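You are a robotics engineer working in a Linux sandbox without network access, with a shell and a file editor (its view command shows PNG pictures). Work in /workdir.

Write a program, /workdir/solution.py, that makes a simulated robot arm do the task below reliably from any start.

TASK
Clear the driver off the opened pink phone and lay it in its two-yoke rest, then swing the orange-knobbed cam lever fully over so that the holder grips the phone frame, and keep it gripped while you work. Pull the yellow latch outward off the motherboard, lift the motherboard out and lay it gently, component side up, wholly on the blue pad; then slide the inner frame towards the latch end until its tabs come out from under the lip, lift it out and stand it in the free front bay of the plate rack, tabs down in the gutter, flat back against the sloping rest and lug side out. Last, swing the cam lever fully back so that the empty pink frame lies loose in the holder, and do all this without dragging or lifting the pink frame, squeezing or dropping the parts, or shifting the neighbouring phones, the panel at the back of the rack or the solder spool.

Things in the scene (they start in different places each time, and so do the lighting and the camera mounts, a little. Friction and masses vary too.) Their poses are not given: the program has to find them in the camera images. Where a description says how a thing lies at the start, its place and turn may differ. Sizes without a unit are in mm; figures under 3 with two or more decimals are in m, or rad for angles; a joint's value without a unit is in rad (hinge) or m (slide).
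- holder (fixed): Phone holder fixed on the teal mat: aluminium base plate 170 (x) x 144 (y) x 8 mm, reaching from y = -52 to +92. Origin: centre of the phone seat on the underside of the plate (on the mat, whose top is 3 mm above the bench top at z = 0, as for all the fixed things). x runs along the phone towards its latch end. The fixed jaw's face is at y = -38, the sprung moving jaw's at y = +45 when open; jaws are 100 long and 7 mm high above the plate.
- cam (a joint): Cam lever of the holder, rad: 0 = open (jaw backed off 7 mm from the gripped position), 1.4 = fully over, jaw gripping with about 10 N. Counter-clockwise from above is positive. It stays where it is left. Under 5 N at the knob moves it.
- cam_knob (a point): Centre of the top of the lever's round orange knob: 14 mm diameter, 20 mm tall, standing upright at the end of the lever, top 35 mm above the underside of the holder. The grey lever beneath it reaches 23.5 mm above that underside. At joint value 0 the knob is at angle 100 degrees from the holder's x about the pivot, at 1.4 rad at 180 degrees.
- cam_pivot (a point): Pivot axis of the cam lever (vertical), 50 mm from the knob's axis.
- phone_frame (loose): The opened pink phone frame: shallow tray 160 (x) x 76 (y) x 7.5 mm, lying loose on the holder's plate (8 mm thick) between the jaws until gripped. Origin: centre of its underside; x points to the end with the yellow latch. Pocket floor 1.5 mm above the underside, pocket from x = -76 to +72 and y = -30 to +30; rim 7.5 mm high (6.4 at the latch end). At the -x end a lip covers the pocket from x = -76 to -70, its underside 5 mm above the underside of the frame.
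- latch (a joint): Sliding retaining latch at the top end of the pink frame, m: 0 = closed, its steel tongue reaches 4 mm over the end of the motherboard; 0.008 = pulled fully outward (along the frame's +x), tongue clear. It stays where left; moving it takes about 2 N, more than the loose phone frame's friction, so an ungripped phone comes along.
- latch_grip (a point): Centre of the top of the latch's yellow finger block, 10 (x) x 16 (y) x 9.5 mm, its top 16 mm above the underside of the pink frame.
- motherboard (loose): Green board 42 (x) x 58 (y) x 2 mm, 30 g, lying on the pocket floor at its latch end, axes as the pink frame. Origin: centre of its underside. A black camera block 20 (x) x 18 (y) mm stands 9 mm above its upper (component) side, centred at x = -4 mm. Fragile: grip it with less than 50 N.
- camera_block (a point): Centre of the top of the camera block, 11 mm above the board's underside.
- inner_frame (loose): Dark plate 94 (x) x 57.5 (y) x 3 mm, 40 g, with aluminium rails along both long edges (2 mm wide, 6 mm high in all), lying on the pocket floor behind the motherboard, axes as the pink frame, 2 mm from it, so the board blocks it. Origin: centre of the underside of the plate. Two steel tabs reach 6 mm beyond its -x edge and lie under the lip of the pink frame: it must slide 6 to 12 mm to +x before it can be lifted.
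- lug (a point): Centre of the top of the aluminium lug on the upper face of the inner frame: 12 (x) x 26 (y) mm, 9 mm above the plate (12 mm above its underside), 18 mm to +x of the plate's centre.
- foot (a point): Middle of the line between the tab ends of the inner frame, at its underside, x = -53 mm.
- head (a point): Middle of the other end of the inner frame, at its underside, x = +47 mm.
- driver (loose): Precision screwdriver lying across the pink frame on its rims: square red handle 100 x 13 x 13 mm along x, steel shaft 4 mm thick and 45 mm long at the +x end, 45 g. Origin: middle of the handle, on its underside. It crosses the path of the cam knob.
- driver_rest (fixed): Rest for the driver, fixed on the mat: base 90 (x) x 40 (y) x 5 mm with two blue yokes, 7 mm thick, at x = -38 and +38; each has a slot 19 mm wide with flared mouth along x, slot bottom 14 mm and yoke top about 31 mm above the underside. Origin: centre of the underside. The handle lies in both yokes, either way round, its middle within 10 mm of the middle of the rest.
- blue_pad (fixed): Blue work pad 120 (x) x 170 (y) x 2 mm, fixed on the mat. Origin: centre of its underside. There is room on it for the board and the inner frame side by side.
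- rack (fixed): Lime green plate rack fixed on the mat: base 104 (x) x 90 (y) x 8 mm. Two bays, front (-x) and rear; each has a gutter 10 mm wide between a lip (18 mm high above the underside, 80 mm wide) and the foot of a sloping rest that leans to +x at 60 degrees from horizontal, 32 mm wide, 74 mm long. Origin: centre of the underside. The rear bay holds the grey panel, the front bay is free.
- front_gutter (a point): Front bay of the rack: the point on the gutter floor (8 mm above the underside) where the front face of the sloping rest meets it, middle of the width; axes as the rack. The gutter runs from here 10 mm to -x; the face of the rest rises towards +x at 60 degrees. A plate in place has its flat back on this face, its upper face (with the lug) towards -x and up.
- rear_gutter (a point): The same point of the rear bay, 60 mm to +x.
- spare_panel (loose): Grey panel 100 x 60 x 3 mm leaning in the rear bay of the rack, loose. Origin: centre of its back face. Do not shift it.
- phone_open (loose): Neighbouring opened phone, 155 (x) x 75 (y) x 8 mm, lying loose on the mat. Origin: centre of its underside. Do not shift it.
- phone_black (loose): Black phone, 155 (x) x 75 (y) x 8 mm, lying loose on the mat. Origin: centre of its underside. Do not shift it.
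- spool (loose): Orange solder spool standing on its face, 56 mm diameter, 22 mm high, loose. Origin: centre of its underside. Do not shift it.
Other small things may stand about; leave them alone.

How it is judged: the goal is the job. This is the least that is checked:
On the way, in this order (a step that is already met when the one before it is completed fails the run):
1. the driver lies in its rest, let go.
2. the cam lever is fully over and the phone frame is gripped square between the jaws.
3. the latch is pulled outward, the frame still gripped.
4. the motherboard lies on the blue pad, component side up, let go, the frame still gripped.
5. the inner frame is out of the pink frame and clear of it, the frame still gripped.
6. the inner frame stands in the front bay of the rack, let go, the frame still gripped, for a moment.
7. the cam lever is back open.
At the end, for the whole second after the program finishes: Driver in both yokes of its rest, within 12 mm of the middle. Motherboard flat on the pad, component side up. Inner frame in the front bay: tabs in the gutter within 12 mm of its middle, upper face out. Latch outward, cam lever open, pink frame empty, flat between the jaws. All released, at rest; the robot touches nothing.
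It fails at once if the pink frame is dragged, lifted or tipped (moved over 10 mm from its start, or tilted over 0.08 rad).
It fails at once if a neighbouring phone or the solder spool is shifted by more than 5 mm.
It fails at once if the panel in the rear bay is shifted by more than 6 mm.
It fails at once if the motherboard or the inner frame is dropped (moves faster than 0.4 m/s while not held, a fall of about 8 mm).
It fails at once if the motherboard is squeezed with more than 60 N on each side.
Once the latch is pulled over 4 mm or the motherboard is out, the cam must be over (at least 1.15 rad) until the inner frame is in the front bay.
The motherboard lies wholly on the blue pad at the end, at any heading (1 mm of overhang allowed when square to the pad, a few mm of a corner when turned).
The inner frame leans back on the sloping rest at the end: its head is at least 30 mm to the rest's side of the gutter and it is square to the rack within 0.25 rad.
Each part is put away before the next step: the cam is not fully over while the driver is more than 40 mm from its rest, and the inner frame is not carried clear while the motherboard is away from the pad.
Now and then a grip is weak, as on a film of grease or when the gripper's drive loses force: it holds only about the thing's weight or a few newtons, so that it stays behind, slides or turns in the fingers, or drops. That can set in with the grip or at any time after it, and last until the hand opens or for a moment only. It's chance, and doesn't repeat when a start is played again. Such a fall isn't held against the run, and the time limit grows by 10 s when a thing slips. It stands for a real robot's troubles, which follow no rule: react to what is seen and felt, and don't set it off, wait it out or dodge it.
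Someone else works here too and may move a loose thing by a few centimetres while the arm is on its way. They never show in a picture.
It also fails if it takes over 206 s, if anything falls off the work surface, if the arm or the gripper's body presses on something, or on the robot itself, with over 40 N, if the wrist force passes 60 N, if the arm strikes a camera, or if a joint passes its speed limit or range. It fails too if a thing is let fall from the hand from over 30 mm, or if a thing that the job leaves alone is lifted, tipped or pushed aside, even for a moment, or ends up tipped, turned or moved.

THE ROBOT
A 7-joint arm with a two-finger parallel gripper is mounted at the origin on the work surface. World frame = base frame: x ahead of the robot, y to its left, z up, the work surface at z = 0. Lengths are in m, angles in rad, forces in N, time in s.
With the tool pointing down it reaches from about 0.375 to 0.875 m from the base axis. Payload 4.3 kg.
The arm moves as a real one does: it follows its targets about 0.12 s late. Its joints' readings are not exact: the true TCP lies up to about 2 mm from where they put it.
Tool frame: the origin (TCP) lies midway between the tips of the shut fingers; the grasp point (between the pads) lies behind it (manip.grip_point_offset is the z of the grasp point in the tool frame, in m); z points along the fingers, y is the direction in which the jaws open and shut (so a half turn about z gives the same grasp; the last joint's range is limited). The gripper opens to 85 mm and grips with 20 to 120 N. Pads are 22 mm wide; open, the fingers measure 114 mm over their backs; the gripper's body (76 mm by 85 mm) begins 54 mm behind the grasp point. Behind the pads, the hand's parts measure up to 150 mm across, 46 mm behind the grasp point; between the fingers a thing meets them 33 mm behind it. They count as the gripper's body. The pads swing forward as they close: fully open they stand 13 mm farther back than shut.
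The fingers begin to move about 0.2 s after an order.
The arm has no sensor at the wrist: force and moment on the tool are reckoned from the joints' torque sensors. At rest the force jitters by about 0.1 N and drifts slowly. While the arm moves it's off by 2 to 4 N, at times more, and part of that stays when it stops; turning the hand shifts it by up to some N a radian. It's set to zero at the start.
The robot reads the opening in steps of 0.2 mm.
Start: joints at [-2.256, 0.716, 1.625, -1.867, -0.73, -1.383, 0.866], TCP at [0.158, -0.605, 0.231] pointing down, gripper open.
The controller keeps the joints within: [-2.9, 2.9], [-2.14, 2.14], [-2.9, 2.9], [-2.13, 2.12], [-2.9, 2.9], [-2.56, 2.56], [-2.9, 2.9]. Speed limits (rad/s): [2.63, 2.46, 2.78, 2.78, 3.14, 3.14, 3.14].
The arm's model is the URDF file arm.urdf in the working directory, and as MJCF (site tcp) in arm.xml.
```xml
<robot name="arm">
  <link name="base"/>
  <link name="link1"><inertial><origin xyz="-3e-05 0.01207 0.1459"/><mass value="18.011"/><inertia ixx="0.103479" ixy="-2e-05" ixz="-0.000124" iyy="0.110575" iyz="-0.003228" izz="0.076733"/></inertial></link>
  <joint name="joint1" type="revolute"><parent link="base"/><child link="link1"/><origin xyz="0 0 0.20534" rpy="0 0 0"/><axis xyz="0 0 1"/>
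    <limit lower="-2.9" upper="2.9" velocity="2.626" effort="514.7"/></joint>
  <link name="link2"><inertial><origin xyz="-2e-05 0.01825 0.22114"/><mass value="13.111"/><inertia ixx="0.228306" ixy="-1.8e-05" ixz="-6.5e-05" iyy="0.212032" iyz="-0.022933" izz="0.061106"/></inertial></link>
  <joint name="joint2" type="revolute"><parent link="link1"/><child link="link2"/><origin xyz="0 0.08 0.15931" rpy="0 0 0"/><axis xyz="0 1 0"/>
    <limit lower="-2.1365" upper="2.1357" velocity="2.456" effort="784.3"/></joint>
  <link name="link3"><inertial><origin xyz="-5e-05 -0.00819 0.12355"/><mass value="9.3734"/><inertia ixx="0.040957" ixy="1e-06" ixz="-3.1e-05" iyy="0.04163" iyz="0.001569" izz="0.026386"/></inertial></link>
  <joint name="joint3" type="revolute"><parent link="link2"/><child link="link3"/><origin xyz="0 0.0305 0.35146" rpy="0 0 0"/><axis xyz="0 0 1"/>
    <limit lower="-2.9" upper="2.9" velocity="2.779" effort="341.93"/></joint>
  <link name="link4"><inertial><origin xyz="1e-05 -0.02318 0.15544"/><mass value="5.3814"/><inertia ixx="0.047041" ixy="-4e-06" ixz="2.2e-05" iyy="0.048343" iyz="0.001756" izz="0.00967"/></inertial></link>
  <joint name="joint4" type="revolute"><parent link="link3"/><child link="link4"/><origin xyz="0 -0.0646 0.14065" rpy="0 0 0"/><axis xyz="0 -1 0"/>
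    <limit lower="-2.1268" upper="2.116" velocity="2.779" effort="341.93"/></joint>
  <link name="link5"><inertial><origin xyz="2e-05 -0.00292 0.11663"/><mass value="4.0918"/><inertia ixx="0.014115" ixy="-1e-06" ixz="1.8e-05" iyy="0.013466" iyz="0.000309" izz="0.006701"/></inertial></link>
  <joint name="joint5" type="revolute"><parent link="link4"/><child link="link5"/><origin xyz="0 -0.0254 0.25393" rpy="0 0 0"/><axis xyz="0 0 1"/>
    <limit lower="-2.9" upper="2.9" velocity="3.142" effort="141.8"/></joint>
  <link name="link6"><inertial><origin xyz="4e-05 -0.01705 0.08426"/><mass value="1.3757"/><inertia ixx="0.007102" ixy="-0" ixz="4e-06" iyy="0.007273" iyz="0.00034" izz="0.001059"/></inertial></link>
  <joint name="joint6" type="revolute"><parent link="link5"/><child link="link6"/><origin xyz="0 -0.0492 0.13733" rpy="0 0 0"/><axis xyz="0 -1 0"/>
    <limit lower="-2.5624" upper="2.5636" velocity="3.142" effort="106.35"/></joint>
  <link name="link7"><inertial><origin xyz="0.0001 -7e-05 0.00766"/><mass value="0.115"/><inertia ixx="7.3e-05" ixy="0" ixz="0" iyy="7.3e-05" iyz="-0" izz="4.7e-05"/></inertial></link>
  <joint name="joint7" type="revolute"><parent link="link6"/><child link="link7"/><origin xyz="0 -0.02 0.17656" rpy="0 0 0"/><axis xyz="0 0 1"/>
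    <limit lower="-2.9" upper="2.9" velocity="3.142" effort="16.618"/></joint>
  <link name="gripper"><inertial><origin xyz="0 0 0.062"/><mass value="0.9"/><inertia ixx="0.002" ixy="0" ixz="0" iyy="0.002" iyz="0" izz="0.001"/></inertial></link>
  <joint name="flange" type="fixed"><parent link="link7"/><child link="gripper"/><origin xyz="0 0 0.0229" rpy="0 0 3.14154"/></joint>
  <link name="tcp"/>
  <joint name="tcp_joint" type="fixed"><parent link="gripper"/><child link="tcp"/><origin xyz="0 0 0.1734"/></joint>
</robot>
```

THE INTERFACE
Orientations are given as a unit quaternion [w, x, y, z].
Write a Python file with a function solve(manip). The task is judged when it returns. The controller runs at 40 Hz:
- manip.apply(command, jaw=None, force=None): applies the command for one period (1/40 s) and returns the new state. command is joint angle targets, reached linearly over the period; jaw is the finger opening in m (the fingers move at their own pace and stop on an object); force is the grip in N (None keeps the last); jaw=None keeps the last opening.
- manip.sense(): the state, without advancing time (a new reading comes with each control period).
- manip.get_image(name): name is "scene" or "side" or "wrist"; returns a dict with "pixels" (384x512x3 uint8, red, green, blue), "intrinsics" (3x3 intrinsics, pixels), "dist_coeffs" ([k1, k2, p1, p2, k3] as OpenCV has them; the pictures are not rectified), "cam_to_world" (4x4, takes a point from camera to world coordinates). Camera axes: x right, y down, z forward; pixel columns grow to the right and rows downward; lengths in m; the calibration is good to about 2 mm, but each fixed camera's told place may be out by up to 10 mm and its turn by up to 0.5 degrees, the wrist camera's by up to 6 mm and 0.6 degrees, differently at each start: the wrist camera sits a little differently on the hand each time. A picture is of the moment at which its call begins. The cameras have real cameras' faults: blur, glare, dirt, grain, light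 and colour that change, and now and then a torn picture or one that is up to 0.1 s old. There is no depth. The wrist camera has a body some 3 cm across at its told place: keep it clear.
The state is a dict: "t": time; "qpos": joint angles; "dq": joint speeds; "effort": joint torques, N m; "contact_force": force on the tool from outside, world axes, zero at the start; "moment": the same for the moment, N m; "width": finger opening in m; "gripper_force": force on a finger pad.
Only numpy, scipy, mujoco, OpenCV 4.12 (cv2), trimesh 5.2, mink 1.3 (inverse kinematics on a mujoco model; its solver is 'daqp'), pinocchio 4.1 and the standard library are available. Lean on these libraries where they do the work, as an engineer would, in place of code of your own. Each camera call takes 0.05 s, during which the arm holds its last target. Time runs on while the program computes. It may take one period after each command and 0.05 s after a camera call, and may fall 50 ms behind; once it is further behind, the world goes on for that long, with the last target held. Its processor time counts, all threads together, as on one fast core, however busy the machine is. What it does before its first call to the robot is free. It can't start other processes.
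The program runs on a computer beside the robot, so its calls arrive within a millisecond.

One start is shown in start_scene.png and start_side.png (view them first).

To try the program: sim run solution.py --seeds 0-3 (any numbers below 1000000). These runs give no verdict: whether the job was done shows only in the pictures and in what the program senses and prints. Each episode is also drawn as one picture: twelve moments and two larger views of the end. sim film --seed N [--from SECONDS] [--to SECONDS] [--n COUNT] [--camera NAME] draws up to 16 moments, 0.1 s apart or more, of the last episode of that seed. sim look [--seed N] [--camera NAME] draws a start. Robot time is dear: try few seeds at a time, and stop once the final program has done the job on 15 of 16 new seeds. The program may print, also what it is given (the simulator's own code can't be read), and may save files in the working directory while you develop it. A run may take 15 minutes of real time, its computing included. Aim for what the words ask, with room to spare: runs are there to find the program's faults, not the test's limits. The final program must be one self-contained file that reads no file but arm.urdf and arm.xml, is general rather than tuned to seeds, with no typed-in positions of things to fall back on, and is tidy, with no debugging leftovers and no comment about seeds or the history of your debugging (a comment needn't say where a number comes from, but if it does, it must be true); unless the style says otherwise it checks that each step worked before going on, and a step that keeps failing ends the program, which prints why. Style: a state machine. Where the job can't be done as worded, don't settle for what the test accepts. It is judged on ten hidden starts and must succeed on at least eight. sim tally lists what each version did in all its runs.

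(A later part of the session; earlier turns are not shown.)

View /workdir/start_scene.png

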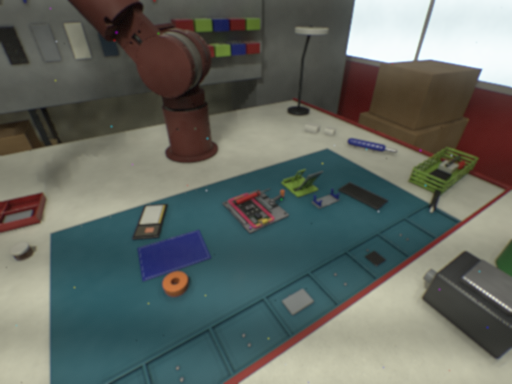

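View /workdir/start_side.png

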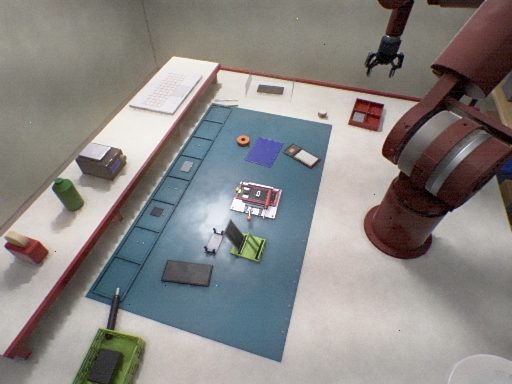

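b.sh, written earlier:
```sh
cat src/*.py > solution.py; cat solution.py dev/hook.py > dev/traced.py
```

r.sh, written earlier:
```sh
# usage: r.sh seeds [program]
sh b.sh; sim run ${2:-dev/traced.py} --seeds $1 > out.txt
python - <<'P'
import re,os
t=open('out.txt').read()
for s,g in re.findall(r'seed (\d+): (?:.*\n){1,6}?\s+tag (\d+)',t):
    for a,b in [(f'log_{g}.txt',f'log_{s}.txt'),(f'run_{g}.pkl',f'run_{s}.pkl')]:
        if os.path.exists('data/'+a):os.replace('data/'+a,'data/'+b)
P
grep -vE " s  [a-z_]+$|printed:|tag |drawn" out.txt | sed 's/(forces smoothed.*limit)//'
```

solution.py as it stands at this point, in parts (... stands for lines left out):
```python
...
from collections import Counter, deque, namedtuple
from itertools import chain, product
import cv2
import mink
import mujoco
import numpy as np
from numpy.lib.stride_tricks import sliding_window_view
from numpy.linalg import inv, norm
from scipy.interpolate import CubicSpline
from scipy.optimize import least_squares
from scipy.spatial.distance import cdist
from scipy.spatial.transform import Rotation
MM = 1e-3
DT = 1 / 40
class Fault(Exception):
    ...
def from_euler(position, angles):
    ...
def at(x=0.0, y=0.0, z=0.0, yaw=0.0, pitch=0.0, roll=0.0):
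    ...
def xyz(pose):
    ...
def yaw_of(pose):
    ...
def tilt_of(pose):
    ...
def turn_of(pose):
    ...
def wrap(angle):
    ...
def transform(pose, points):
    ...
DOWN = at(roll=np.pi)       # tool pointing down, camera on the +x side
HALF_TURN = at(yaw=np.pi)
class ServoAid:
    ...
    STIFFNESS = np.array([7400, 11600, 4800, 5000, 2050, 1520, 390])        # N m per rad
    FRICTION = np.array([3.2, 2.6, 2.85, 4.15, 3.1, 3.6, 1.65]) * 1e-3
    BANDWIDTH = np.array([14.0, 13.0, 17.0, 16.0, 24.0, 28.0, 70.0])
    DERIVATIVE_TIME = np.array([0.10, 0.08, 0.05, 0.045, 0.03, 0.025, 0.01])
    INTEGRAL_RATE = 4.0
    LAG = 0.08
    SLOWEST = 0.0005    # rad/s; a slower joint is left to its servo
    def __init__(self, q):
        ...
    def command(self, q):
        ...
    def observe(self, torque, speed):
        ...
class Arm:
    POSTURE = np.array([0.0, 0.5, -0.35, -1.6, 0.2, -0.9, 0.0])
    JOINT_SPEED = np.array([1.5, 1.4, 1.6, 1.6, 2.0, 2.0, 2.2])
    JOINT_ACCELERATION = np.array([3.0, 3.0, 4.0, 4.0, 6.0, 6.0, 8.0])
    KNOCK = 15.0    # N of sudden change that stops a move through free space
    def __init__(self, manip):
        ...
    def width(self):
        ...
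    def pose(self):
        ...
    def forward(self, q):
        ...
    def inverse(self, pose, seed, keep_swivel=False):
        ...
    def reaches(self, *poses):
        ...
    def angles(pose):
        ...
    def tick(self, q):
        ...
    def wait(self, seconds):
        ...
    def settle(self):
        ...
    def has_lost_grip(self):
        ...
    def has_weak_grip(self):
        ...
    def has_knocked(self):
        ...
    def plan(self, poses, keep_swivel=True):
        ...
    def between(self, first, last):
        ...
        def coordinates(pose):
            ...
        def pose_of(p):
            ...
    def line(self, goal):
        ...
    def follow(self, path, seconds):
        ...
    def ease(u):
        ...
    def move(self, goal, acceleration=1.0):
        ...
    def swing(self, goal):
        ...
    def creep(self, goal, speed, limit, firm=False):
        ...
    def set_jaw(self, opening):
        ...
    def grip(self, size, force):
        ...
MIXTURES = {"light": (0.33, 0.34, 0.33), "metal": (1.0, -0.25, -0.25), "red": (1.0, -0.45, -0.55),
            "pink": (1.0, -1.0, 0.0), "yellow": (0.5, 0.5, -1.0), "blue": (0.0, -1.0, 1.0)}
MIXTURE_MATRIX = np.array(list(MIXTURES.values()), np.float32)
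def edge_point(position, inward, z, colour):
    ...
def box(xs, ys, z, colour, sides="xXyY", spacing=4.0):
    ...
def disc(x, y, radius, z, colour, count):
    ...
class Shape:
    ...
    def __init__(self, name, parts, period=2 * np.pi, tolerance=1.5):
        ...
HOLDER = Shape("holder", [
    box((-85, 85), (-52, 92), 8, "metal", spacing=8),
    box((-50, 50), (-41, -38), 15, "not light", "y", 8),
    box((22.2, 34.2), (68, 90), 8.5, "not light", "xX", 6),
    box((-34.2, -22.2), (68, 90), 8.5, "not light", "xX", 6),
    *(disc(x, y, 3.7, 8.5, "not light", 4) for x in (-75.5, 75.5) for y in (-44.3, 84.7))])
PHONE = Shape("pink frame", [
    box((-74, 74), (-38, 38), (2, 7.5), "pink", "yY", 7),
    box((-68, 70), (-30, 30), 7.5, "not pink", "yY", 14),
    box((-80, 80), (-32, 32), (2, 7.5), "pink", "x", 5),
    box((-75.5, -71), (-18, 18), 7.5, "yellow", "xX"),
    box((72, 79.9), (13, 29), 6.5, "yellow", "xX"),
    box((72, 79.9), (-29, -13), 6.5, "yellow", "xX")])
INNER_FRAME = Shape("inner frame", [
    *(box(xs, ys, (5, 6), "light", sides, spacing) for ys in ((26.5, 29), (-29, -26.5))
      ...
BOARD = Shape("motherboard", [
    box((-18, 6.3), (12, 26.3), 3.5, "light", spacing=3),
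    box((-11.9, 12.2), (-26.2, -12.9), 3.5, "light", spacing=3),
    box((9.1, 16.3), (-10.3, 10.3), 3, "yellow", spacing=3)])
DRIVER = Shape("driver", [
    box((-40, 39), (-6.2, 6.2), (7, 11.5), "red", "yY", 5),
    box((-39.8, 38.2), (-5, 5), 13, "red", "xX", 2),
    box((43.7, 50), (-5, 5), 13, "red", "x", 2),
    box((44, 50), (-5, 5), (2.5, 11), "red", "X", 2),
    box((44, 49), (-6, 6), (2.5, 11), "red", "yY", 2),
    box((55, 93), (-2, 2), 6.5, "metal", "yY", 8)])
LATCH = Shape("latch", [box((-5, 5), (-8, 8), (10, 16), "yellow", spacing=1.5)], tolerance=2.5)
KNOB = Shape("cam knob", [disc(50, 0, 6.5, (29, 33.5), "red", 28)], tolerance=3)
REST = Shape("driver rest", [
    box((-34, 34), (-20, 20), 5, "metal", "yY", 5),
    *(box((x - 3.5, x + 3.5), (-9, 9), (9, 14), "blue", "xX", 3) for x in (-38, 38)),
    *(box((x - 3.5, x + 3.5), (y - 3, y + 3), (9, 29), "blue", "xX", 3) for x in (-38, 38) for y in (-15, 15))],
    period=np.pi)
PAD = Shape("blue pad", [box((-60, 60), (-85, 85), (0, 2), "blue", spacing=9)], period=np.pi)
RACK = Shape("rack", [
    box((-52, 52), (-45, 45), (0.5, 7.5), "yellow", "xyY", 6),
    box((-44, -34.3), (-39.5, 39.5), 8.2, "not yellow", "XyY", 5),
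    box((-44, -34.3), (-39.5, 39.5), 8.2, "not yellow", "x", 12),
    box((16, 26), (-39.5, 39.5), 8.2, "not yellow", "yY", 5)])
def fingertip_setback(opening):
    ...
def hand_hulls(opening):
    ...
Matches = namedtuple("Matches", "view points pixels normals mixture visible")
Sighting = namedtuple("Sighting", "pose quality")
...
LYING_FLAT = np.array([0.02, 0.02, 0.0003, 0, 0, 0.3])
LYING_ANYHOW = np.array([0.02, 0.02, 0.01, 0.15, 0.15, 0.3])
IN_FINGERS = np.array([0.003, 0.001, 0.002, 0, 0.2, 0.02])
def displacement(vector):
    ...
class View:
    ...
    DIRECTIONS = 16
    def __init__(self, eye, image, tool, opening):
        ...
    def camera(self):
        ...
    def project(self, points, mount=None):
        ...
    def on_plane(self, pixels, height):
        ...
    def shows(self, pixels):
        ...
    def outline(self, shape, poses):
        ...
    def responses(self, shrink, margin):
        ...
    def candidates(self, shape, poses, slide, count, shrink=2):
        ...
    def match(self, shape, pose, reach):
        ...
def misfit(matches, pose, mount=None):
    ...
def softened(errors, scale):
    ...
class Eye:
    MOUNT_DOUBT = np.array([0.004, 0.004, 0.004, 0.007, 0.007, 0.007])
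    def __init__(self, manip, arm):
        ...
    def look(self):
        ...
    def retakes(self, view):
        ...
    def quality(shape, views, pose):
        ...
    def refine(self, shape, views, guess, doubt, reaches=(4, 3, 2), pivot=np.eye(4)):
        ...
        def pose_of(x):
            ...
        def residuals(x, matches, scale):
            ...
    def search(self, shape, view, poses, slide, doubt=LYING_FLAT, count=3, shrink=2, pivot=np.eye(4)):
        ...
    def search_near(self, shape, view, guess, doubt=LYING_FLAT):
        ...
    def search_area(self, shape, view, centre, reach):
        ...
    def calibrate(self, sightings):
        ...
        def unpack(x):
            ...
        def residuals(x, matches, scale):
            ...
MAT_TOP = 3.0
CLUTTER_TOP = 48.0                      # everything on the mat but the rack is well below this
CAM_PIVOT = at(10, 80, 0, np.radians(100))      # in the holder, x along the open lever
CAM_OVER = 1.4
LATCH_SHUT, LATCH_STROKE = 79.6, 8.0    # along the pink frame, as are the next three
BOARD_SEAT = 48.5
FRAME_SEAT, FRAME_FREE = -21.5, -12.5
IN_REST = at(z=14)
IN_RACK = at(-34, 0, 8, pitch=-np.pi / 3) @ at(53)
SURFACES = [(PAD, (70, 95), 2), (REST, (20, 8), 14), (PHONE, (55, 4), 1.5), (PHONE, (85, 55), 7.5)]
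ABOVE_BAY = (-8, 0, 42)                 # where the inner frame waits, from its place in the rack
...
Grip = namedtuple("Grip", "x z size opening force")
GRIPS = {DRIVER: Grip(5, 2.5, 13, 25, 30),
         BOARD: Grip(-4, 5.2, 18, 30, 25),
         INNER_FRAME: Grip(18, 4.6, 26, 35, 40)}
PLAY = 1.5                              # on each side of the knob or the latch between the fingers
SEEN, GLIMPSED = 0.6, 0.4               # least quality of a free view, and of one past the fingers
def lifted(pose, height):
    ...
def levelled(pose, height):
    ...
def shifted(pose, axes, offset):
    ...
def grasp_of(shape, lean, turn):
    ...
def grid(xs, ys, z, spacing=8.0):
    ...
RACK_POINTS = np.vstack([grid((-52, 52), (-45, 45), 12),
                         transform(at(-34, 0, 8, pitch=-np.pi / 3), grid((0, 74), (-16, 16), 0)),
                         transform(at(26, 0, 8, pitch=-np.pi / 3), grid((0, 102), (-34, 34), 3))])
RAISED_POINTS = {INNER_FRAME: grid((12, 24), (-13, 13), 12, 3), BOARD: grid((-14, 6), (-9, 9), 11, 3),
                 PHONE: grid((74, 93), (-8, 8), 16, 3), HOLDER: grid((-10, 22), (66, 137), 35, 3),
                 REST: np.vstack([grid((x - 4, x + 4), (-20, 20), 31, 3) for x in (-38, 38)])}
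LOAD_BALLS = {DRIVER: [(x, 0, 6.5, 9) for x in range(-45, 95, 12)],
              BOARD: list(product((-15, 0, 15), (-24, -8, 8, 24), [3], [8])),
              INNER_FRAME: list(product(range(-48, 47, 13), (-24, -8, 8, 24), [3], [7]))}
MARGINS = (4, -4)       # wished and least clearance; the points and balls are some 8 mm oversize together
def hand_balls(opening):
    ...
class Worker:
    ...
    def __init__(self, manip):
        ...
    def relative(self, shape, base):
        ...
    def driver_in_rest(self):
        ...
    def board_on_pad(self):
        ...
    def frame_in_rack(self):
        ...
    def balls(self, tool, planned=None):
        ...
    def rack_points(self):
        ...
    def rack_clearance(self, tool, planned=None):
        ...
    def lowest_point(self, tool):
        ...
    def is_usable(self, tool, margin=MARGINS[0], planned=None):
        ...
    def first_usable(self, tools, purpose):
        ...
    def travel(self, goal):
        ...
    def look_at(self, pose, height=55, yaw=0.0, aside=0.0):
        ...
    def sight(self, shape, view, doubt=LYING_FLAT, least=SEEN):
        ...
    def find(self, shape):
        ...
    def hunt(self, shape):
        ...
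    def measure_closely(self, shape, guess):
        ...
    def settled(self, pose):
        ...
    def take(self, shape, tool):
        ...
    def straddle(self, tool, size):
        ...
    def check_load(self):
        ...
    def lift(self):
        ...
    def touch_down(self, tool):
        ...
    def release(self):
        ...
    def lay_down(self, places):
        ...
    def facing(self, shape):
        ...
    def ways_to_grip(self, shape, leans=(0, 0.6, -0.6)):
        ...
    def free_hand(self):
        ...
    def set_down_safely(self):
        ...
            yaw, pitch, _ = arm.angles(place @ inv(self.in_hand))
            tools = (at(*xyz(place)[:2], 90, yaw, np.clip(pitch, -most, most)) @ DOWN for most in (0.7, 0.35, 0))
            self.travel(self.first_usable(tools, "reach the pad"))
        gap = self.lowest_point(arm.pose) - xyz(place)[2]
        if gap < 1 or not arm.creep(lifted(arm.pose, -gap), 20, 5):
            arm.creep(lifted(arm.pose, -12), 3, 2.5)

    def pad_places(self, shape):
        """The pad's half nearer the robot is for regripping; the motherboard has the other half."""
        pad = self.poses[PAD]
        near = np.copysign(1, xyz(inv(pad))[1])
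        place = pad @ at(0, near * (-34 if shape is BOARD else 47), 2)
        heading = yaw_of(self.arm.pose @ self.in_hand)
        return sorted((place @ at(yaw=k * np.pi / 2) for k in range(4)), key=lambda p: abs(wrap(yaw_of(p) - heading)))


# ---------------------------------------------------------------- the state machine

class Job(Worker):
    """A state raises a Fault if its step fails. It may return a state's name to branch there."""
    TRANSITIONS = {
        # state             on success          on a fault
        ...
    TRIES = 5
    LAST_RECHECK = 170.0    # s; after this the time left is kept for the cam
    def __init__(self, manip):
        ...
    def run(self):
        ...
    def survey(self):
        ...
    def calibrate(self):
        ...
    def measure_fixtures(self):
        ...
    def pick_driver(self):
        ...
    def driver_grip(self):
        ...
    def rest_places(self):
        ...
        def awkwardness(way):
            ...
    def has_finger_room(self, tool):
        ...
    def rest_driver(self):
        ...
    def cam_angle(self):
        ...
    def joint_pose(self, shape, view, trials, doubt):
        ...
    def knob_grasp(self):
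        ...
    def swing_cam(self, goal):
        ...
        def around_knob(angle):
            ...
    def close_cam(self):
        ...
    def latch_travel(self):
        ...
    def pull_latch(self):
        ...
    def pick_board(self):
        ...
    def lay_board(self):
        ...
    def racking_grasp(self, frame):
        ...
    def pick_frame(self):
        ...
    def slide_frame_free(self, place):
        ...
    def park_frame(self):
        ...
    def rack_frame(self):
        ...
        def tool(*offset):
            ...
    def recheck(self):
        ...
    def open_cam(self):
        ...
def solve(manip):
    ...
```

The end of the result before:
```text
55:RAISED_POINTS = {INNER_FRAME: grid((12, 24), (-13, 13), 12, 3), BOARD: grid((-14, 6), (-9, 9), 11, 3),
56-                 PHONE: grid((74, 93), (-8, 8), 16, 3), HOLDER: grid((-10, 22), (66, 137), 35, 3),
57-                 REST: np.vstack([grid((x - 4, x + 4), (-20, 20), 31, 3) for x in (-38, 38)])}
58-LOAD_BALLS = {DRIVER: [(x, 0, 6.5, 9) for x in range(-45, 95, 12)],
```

```bash
cd /workdir; python - <<'P'
exec(open('dev/ed.py').read())
between(J,'''    def pad_places(''','''        heading = yaw_of(self.arm.pose @''','''    def pad_places(self, shape):
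        """Each part's own place on the pad, at the headings that fit there, the nearest heading first."""
        pad = self.poses[PAD]
        if xyz(inv(pad))[1] < 0:
            pad = pad @ HALF_TURN       # its +y half is now the one nearer the robot
        places = {BOARD: [pad @ at(0, -34, 2, k * np.pi / 2) for k in range(4)],
                  INNER_FRAME: [pad @ at(0, 47, 2, yaw) for yaw in (0, np.pi)],
                  DRIVER: [pad @ at(40, 0, 2, yaw) @ at(-22) for yaw in (np.pi / 2, -np.pi / 2)]}[shape]
''')
P
sh b.sh; cat dev/traced.py dev/inject.py > dev/drops.py; sh r.sh 100,101,104,107 dev/drops.py;  grep drawn out.txt;  OMP_NUM_THREADS=1 python dev/dry.py | grep -E "failed|park|Counter" | cut -c1-430
```

```text
seed 100: ran (191.12 s, 5.55 s of it while the program computed)
  peaks : {'wrist_N': 31.37, 'joint_speed': 0.68}
    DROP driver 31.8 0.11
      32.5 s  rest_driver failed: the part slipped out of the fingers
      43.4 s  pick_driver failed: the fingers met something on the way to the driver
      49.2 s  pick_driver failed: the fingers met something on the way to the driver
    DROP motherboard 114.9 0.47
     115.7 s  lay_board failed: the part slipped out of the fingers
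    DROP inner frame 149.7 0.22
     150.5 s  rack_frame failed: the part slipped out of the fingers
    The job is done.
seed 101: ran (103.48 s, 4.21 s of it while the program computed)
  peaks : {'wrist_N': 14.03, 'joint_speed': 0.69}
    DROP driver 30.6 0.37
      31.4 s  rest_driver failed: the part slipped out of the fingers
      40.6 s  pick_driver failed: the driver has been moved
      48.9 s  pick_driver failed: the driver slides in the fingers
      65.0 s  pick_driver failed: the driver slides in the fingers
      80.7 s  pick_driver failed: the driver slides in the fingers
      96.7 s  pick_driver failed: the driver slides in the fingers
    Giving up: pick_driver failed 5 times, last because the driver slides in the fingers.
seed 104: ran (170.37 s, 5.85 s of it while the program computed)
  peaks : {'wrist_N': 58.01, 'joint_speed': 0.69}
    DROP driver 31.2 0.5
      31.9 s  rest_driver failed: the part slipped out of the fingers
      60.8 s  pick_driver failed: the grip has gone weak
    DROP motherboard 117.0 0.69
     117.8 s  lay_board failed: the part slipped out of the fingers
    DROP inner frame 151.0 0.7
     151.8 s  rack_frame failed: the part slipped out of the fingers
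     160.4 s  pick_frame failed: the hand has no way to grip the inner frame
     162.7 s  pick_frame failed: the hand has no way to grip the inner frame
     164.5 s  pick_frame failed: the hand has no way to grip the inner frame
     166.3 s  pick_frame failed: the hand has no way to grip the inner frame
     168.1 s  pick_frame failed: the hand has no way to grip the inner frame
    Giving up: pick_frame failed 5 times, last because the hand has no way to grip the inner frame.
seed 107: ran (186.12 s, 5.54 s of it while the program computed)
  peaks : {'wrist_N': 19.23, 'joint_speed': 0.69}
    DROP driver 32.2 0.68
      32.9 s  rest_driver failed: the part slipped out of the fingers
      82.2 s  pick_board failed: the grip has gone weak
      89.7 s  pick_board failed: the grip has gone weak
    DROP motherboard 100.6 0.22
     101.4 s  lay_board failed: the part slipped out of the fingers
    DROP inner frame 135.0 0.42
     135.8 s  rack_frame failed: the part slipped out of the fingers
     149.4 s  park_frame failed: the hand has no way to lay the inner frame down
     158.8 s  pick_frame failed: the hand has no way to grip the inner frame
     168.8 s  park_frame failed: the hand has no way to lay the inner frame down
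     178.2 s  pick_frame failed: the hand has no way to grip the inner frame
     180.3 s  pick_frame failed: the hand has no way to grip the inner frame
     182.1 s  pick_frame failed: the hand has no way to grip the inner frame
     183.8 s  pick_frame failed: the hand has no way to grip the inner frame
    Giving up: pick_frame failed 5 times, last because the hand has no way to grip the inner frame.
4 run
seed 100 drawn, picture: /workdir/pics/film_58_100.png
seed 101 drawn, picture: /workdir/pics/film_58_101.png
seed 104 drawn, picture: /workdir/pics/film_58_104.png
seed 107 drawn, picture: /workdir/pics/film_58_107.png
258 (119, array([121., -43.]), array([ 0.19,  0.81, -0.33, -1.56,  0.33, -0.83, -0.17])) {'clr': (6.0, 'rest_driver'), 'pick_driver': 0.0, 'rest_driver': [-0.0, -0.44], 'close_cam': [0.0, -0.0], 'pick_board': 0.0, 'pick_frame': 0.75, 'open_cam': [0.0, -0.0]} ['  76.3 s  park_frame']
[99, 102, 102, 102, 103, 103, 104, 105, 105, 107] Counter({0.7: 105, 0.59: 7, 0.65: 4, 0.75: 2})
```

```bash
cd /workdir; f(){ echo == $1; awk "\$1>$2 && \$1<$3" data/log_$1.txt | grep -v free_hand| cut -c1-160; }; f 100 39 80 | grep -v " see"; f 101 38 66; f 104 38 75 | grep -v " see"; f 104 155 161; f 107 140 160;  python -c "
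import cv2,numpy as np,pickle
for s in 100,104:
  T=pickle.load(open(f'data/run_{s}.pkl','rb'))[1];F=np.linalg.norm(T[:,3:6],axis=1);print(s,T[F>25,0].round(1),F.max())
cv2.imwrite('m.png',np.vstack([cv2.imread(f'pics/film_58_{s}.png')[675:] for s in (101,104,107)]))"
```

View /workdir/m.png

```text
== 100
  39.7    stereo 13 driver [590.45 -75.08   5.39   2.18  -0.03  -0.  ] 0.947
  39.7    stereo 13 driver [591.56 -76.5    5.83  -0.97   0.02   0.  ] 0.697
  39.7    stereo 13 driver [590.48 -75.09   5.41   2.18  -0.03   0.  ] 0.939
  39.8    stereo 13 driver [591.5  -76.46   5.68  -0.97   0.02  -0.  ] 0.697
  43.4   creep [  0.   -0.  -14.5] contact left [ 0.    0.   -5.74] Fmax [ 0.47  1.36 27.65] Fend [ 0.67 -1.57 -1.31] grip 0.0
  43.4 FAULT pick_driver the fingers met something on the way to the driver
  44.3   creep [ 0.  0. 15.]  left [-0.  0.  0.] Fmax [-0.12  0.84 -0.71] Fend [ 0.01 -0.69  0.29] grip 0.0
  44.3 > pick_driver
  49.2   creep [  0.   -0.  -14.5] contact left [ 0.    0.   -5.74] Fmax [ 0.78  1.51 39.42] Fend [1.47 0.49 1.27] grip 0.0
  49.2 FAULT pick_driver the fingers met something on the way to the driver
  50.2   creep [ 0.  0. 15.]  left [-0.  0.  0.] Fmax [-2.16 -1.06 -0.2 ] Fend [-1.52 -0.78 -0.87] grip 0.0
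  50.2 > pick_driver
  55.5   creep [  0.   -0.  -14.5]  left [ 0. -0. -0.] Fmax [-0.77 -1.48  0.9 ] Fend [-0.85  0.36 -0.5 ] grip 0.0
  55.9   creep [ 0.  -0.   0.5]  left [-0.  0.  0.] Fmax [-0.1  -0.26 -0.82] Fend [-0.08 -0.13 -0.62] grip 0.0
  56.4   grip 12.028 force 33.371 peak 33.38 dF [0.03 0.51 3.97]
  57.6   creep [ 0.  0. 12.]  left [-0.  0.  0.] Fmax [ 0.38  0.26 -6.06] Fend [ 0.86  0.39 -5.53] grip 32.862
  57.7    inhand 20 driver [-1.02 -0.09  1.1  -0.   -0.04  0.  ] 0.789
  57.7 < pick_driver park_driver
  61.1    inhand 21 driver [-0.82 -0.04  0.75 -0.   -0.05  0.  ] 0.864
  63.3   creep [ -0.   -0.  -13.5]  left [-0. -0. -0.] Fmax [ 1.43 -0.44 -0.25] Fend [ 0.5   0.26 -0.47] grip 32.863
  65.3   creep [-0.  -0.  -7.5] contact left [ 0.    0.   -2.33] Fmax [0.74 0.61 4.91] Fend [ 0.23 -0.3   2.15] grip 33.123
  66.4   creep [ 0.  0. 12.]  left [0. 0. 0.] Fmax [-2.74  0.46 -2.45] Fend [-2.31  0.69 -2.66] grip 0.0
  67.8 > pick_driver
  72.1   creep [ -0.   -0.  -14.5]  left [-0. -0. -0.] Fmax [ 0.22 -1.21  2.77] Fend [-0.46 -0.46  0.58] grip 0.0
  72.5   creep [-0.  -0.   0.5]  left [0. 0. 0.] Fmax [ 0.18 -0.25  0.66] Fend [ 0.18 -0.25  0.66] grip 0.0
  73.0   grip 12.028 force 30.68 peak 32.287 dF [-0.5   0.07  2.82]
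  74.1   creep [ 0.  0. 12.]  left [0. 0. 0.] Fmax [ 1.03  0.37 -4.68] Fend [ 0.6   0.65 -2.73] grip 30.24
  74.3    inhand 25 driver [-0.4  -0.16  0.21 -0.01 -0.01  0.  ] 0.687
  74.3 < pick_driver rest_driver
  74.3 > rest_driver
  77.5    inhand 26 driver [-0.1   0.02 -0.45 -0.   -0.02  0.  ] 0.72
  79.6   creep [  0.   -0.  -13.5]  left [ 0. -0. -0.] Fmax [ 0.12 -2.36  1.5 ] Fend [ 0.21 -0.73  2.05] grip 30.225
== 101
  38.1    see 13 driver [639.72  94.92  25.36   2.19   0.21  -0.  ] 0.909
  38.2    see 13 driver [638.55  96.65  32.36  -0.95  -0.01   0.  ] 0.697
  38.2    see 14 driver [635.89 100.51   6.52   2.18  -0.03  -0.  ] 0.758
  38.2    see 14 driver [638.9  103.87  20.66  -1.03   0.32  -0.  ] 0.712
  38.2    stereo 13 driver [636.65 100.3    8.03   2.2    0.03   0.  ] 0.72
  38.2    stereo 13 driver [637.81  98.47  26.63  -0.96   0.07  -0.  ] 0.402
  38.3    stereo 13 driver [636.48 100.53   7.1    2.2    0.02  -0.  ] 0.735
  38.3    stereo 13 driver [636.86 101.96  12.46  -1.01   0.24   0.  ] 0.402
  40.7    see 15 driver [637.98  93.83   7.07   2.19   0.     0.  ] 0.47
  40.7 FAULT pick_driver the driver has been moved
  41.6   creep [ 0.  0. 15.]  left [-0. -0.  0.] Fmax [ 1.73 -0.83  1.46] Fend [ 1.53 -0.96  1.05] grip 0.0
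  41.6 > pick_driver
  43.2    see 16 driver [634.55  98.87   7.03   2.17   0.     0.  ] 0.788
  45.4    see 17 driver [634.62  99.11   6.96   2.16   0.     0.  ] 0.727
  46.8   creep [  0.   -0.  -14.5]  left [ 0. -0. -0.] Fmax [-1.4  -0.21  2.35] Fend [-0.77 -0.82  2.3 ] grip 0.0
  47.1   creep [ 0.  -0.   0.5]  left [-0.  0.  0.] Fmax [ 0.95  0.15 -0.71] Fend [ 0.95  0.15 -0.71] grip 0.0
  47.6   grip 14.162 force 26.308 peak 26.45 dF [ 0.28  0.93 -0.54]
  48.8   creep [ 0.  0. 12.]  left [-0.  0.  0.] Fmax [ 0.56 -1.25  0.17] Fend [-0.1  -0.63  0.17] grip 26.291
  49.0    inhand 18 driver [ 0.76  0.41 -4.15  0.01 -0.09 -0.  ] 0.73
  49.0 FAULT pick_driver the driver slides in the fingers
  49.2   creep [ 0.    0.   -1.19]  left [ 0. -0. -0.] Fmax [ 0.34  0.02 -0.52] Fend [ 0.34  0.02 -0.52] grip 26.291
  53.3   creep [  0.   0. -12.] contact left [-0.    0.   -1.73] Fmax [-0.82  0.91  6.09] Fend [ 0.19 -0.46  0.45] grip 26.317
  54.6   creep [ 0.  0. 15.]  left [-0.  0.  0.] Fmax [-1.7  -1.42  0.34] Fend [-1.09 -0.83  0.24] grip 0.0
  54.6 > pick_driver
  56.0    see 19 driver [633.76  99.5    3.41   2.18  -0.09  -0.  ] 0.848
  58.9    see 20 driver [633.08 100.62   0.92   2.18  -0.08  -0.  ] 0.909
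  59.0    see 20 driver [632.78 100.78  -2.46  -0.95   0.15   0.  ] 0.788
  59.0    see 21 driver [635.16 100.35   6.81   2.17  -0.08  -0.  ] 0.773
  59.0    see 21 driver [636.9  102.16  15.76  -1.     0.28  -0.  ] 0.712
  59.0    stereo 20 driver [635.69 100.01   6.54   2.2    0.01  -0.  ] 0.735
  59.1    stereo 20 driver [633.9   99.29   1.03  -0.95   0.08   0.  ] 0.583
  59.1    stereo 20 driver [635.69  99.97   6.7    2.2    0.01  -0.  ] 0.727
  59.1    stereo 20 driver [635.41 100.98   9.62  -0.97   0.2    0.01] 0.409
  61.5    see 22 driver [634.32  98.88   6.48   2.17   0.     0.  ] 0.788
  62.9   creep [  0.   -0.  -14.5]  left [ 0. -0. -0.] Fmax [-1.26  1.85  0.44] Fend [-1.11  1.57  0.48] grip 0.0
  63.2   creep [ 0.  -0.   0.5]  left [-0.  0.  0.] Fmax [ 0.59  0.09 -0.04] Fend [ 0.46 -0.05 -0.06] grip 0.0
  63.7   grip 13.968 force 26.663 peak 26.792 dF [0.05 0.14 1.07]
  64.9   creep [ 0.  0. 12.]  left [-0.  0.  0.] Fmax [ 0.44 -0.89 -1.9 ] Fend [ 1.11  0.32 -0.92] grip 26.434
  65.1    inhand 23 driver [-1.9   0.37  7.06 -0.01  0.17 -0.  ] 0.771
  65.1 FAULT pick_driver the driver slides in the fingers
  65.3   creep [ 0.    0.   -2.05]  left [ 0. -0. -0.] Fmax [-0.15 -0.63  0.55] Fend [ 0.07 -0.47  0.28] grip 26.433
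== 104
  38.6    stereo 13 driver [ 543.11 -115.38   16.88    1.58   -0.01    0.  ] 0.917
  38.6    stereo 13 driver [ 543.1  -105.4    17.18   -1.56   -0.07   -0.  ] 0.697
  38.6    stereo 13 driver [ 543.11 -115.37   16.85    1.58   -0.     -0.  ] 0.917
  38.6    stereo 13 driver [ 543.09 -105.36   17.22   -1.55   -0.08   -0.  ] 0.697
  42.3   creep [  0.   -0.  -14.5]  left [ 0. -0. -0.] Fmax [-0.44 -0.32 -1.59] Fend [-0.09 -0.11 -0.83] grip 0.0
  42.7   creep [ 0.  -0.   0.5]  left [-0.  0.  0.] Fmax [0.83 0.09 0.15] Fend [0.65 0.24 0.38] grip 0.0
  43.2   grip 11.834 force 33.099 peak 33.101 dF [-0.46  1.04  3.92]
  44.3   creep [ 0.  0. 12.]  left [-0.  0.  0.] Fmax [-0.   -0.99 -6.57] Fend [-0.16 -1.14 -6.17] grip 32.66
  44.5    inhand 16 driver [ 0.28 -0.14 -0.54 -0.   -0.    0.  ] 0.825
  44.5 < pick_driver park_driver
  48.2    inhand 17 driver [ 0.16 -0.09 -0.18  0.    0.01  0.  ] 0.888
  50.4   creep [  0.   -0.  -13.5]  left [ 0. -0. -0.] Fmax [0.47 1.76 0.81] Fend [0.36 1.65 0.87] grip 32.643
  52.1   creep [ 0.  -0.  -7.5] contact left [-0.    0.   -3.65] Fmax [-0.12 -1.84 15.42] Fend [ 0.8  -2.36 -0.43] grip 32.641
  53.1   creep [-0.  0. 12.]  left [-0.  0.  0.] Fmax [-2.06  0.18 -0.19] Fend [-1.82  0.17 -0.03] grip 0.0
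  54.6 > pick_driver
  58.9   creep [  0.   -0.  -14.5]  left [ 0. -0. -0.] Fmax [1.3  1.25 0.32] Fend [1.3  1.25 0.32] grip 0.0
  59.2   creep [ 0.  -0.   0.5]  left [-0.  0.  0.] Fmax [ 0.51  0.65 -0.16] Fend [ 0.51  0.65 -0.16] grip 0.0
  59.7   grip 12.028 force 30.818 peak 32.351 dF [-0.79 -1.97  4.94]
  60.8 FAULT pick_driver the grip has gone weak
  61.5   creep [ 0.   0.  -9.5] contact left [ 0.   -0.   -6.63] Fmax [-5.98 -0.11 77.71] Fend [-0.84 -0.37  0.49] grip 30.614
  62.8   creep [ 0.  0. 15.]  left [-0.  0.  0.] Fmax [ 1.23 -2.01  0.37] Fend [ 0.43 -1.61  0.9 ] grip 0.0
  62.8 > pick_driver
  67.8    stereo 22 driver [390.03 347.39   5.32   1.47  -0.01   0.  ] 1.0
  67.8    stereo 22 driver [389.56 346.7    2.85  -1.68   0.07  -0.  ] 0.697
  67.9    stereo 22 driver [390.03 347.37   5.28   1.47  -0.01  -0.  ] 1.0
  67.9    stereo 22 driver [389.61 346.67   3.01  -1.68   0.07   0.  ] 0.697
  72.2   creep [  0.   -0.  -14.5]  left [ 0. -0. -0.] Fmax [-1.6   1.11 -3.57] Fend [-0.55  0.48 -3.14] grip 0.0
  72.5   creep [ 0.  -0.   0.5]  left [-0.  0.  0.] Fmax [-0.39  0.51  0.24] Fend [-0.39  0.51  0.24] grip 0.0
  73.0   grip 12.028 force 30.791 peak 32.309 dF [-0.2  -1.57  4.52]
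  74.2   creep [ 0.  0. 12.]  left [-0.  0.  0.] Fmax [ 0.14 -0.15 -5.23] Fend [ 0.62  1.71 -3.96] grip 30.194
  74.4    inhand 25 driver [-0.15  0.02 -0.64  0.    0.    0.  ] 0.926
  74.4 < pick_driver rest_driver
  74.4 > rest_driver
== 104
 155.4    see 50 inner frame [ 463.65 -276.93    4.     -0.28    0.      0.  ] 0.5
 155.7    see 50 inner frame [ 464.22 -276.19   15.94   -0.24    0.      0.  ] 0.5
 155.7    see 50 inner frame [ 425.86 -324.58    8.14   -0.09   -0.04    0.06] 0.346
 155.7    see 50 inner frame [ 439.47 -347.15   40.14    0.16   -0.99   -0.22] 0.401
 157.4    see 51 inner frame [ 464.48 -279.88    4.14   -0.22    0.      0.  ] 0.901
 157.6    see 51 inner frame [ 463.88 -277.93   15.87   -0.22    0.      0.  ] 0.907
 157.7    see 51 inner frame [ 430.36 -348.41    9.14   -0.05    0.04   -0.05] 0.401
 157.7    see 51 inner frame [ 442.12 -319.45   55.63    0.23   -1.06   -0.3 ] 0.451
 160.5    see 52 inner frame [ 464.3  -276.02   13.77   -0.25   -0.02   -0.06] 0.488
 160.5    see 52 inner frame [ 458.21 -278.06    4.51    2.92   -0.01    0.05] 0.364
 160.5    see 53 inner frame [ 463.46 -279.38   12.57   -0.22   -0.     -0.33] 0.994
 160.6    see 53 inner frame [ 470.31 -280.87   11.46    2.92    0.      0.16] 0.679
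 160.6    stereo 52 inner frame [ 463.46 -279.26   13.49   -0.22   -0.01   -0.37] 0.941
 160.6    stereo 52 inner frame [ 458.84 -278.21   13.52    2.92    0.01    0.36] 0.667
 160.6    stereo 52 inner frame [ 463.46 -279.26   13.52   -0.22   -0.01   -0.37] 0.938
 160.6    stereo 52 inner frame [ 470.66 -280.91   13.63    2.92    0.01    0.37] 0.664
 160.6 FAULT pick_frame the hand has no way to grip the inner frame
== 107
 142.2    see 46 inner frame [ 563.56 -214.82    2.29   -0.2    -0.01    0.02] 0.994
 142.2    see 46 inner frame [ 570.66 -216.17    2.15    2.94    0.02   -0.03] 0.679
 142.3    see 47 inner frame [ 563.83 -215.39    2.03   -0.2    -0.01   -0.02] 1.0
 142.3    see 47 inner frame [ 570.92 -216.92    1.67    2.95    0.01    0.04] 0.654
 142.3    stereo 46 inner frame [ 563.79 -215.08    3.     -0.2    -0.01    0.  ] 0.994
 142.3    stereo 46 inner frame [ 570.95 -216.51    3.21    2.94    0.01   -0.  ] 0.673
 142.3    stereo 46 inner frame [ 563.79 -215.08    3.02   -0.2    -0.01    0.  ] 0.994
 142.4    stereo 46 inner frame [ 570.94 -216.52    3.2     2.94    0.01    0.  ] 0.673
 145.8    see 48 inner frame [ 565.12 -216.21    3.     -0.2     0.      0.  ] 0.828
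 147.2   creep [  0.   -0.  -14.5]  left [ 0. -0.  0.] Fmax [ 2.75 -0.3  -0.85] Fend [ 0.63 -0.06 -0.87] grip 0.0
 147.6   creep [ 0.  -0.   0.5]  left [ 0. -0.  0.] Fmax [ 0.28 -0.62 -0.28] Fend [ 0.16 -0.43 -0.13] grip 0.0
 148.1   grip 23.862 force 38.782 peak 38.782 dF [-2.87  1.25  7.63]
 149.2   creep [ 0.  0. 12.]  left [ 0. -0.  0.] Fmax [ 2.92 -0.69 -8.68] Fend [ 2.41 -1.18 -7.64] grip 39.211
 149.5    inhand 49 inner frame [ 2.04 -0.05 -0.26  0.01 -0.02 -0.  ] 0.737
 149.5 < pick_frame park_frame
 149.5 > park_frame
 149.5 FAULT park_frame the hand has no way to lay the inner frame down
 150.1   creep [ 0.  0. -8.]  left [-0.  0. -0.] Fmax [-0.16  1.84  0.13] Fend [-0.51  1.04  0.32] grip 39.212
 151.8   creep [  0.   0. -12.] contact left [ 0.   -0.   -8.77] Fmax [-1.89  0.17  7.8 ] Fend [0.79 0.48 0.6 ] grip 39.21
 153.1   creep [ 0.  0. 15.]  left [ 0. -0.  0.] Fmax [ 0.17  1.04 -1.15] Fend [-0.14 -0.08 -0.84] grip 0.0
 153.1 > pick_frame
 156.3    see 50 inner frame [ 563.73 -214.44    3.67   -0.19    0.      0.  ] 1.0
 158.8    see 51 inner frame [ 563.61 -214.16    2.34   -0.19   -0.01    0.02] 1.0
 158.8    see 51 inner frame [ 570.62 -215.46    2.19    2.95    0.02   -0.03] 0.673
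 158.9    see 52 inner frame [ 563.86 -214.68    2.18   -0.19   -0.01   -0.02] 1.0
 158.9    see 52 inner frame [ 570.99 -216.15    1.84    2.95    0.01    0.04] 0.667
 158.9    stereo 51 inner frame [ 563.82 -214.4     3.01   -0.19   -0.01    0.  ] 0.994
 158.9    stereo 51 inner frame [ 570.96 -215.79    3.18    2.95    0.01    0.  ] 0.67
 158.9    stereo 51 inner frame [ 563.83 -214.41    3.04   -0.19   -0.01   -0.  ] 0.994
 159.0    stereo 51 inner frame [ 570.94 -215.79    3.18    2.95    0.01    0.  ] 0.679
 159.0 FAULT pick_frame the hand has no way to grip the inner frame
 159.9   creep [ 0.  0. 15.]  left [-0.  0.  0.] Fmax [-0.59  1.52 -0.31] Fend [-0.39  0.61  0.47] grip 0.0
 159.9 > pick_frame
100 [43.1 43.1 43.1 49.  49.  49.  72.8] 40.69518365495128
104 [61.2 61.2 61.2] 76.90925445733923
```

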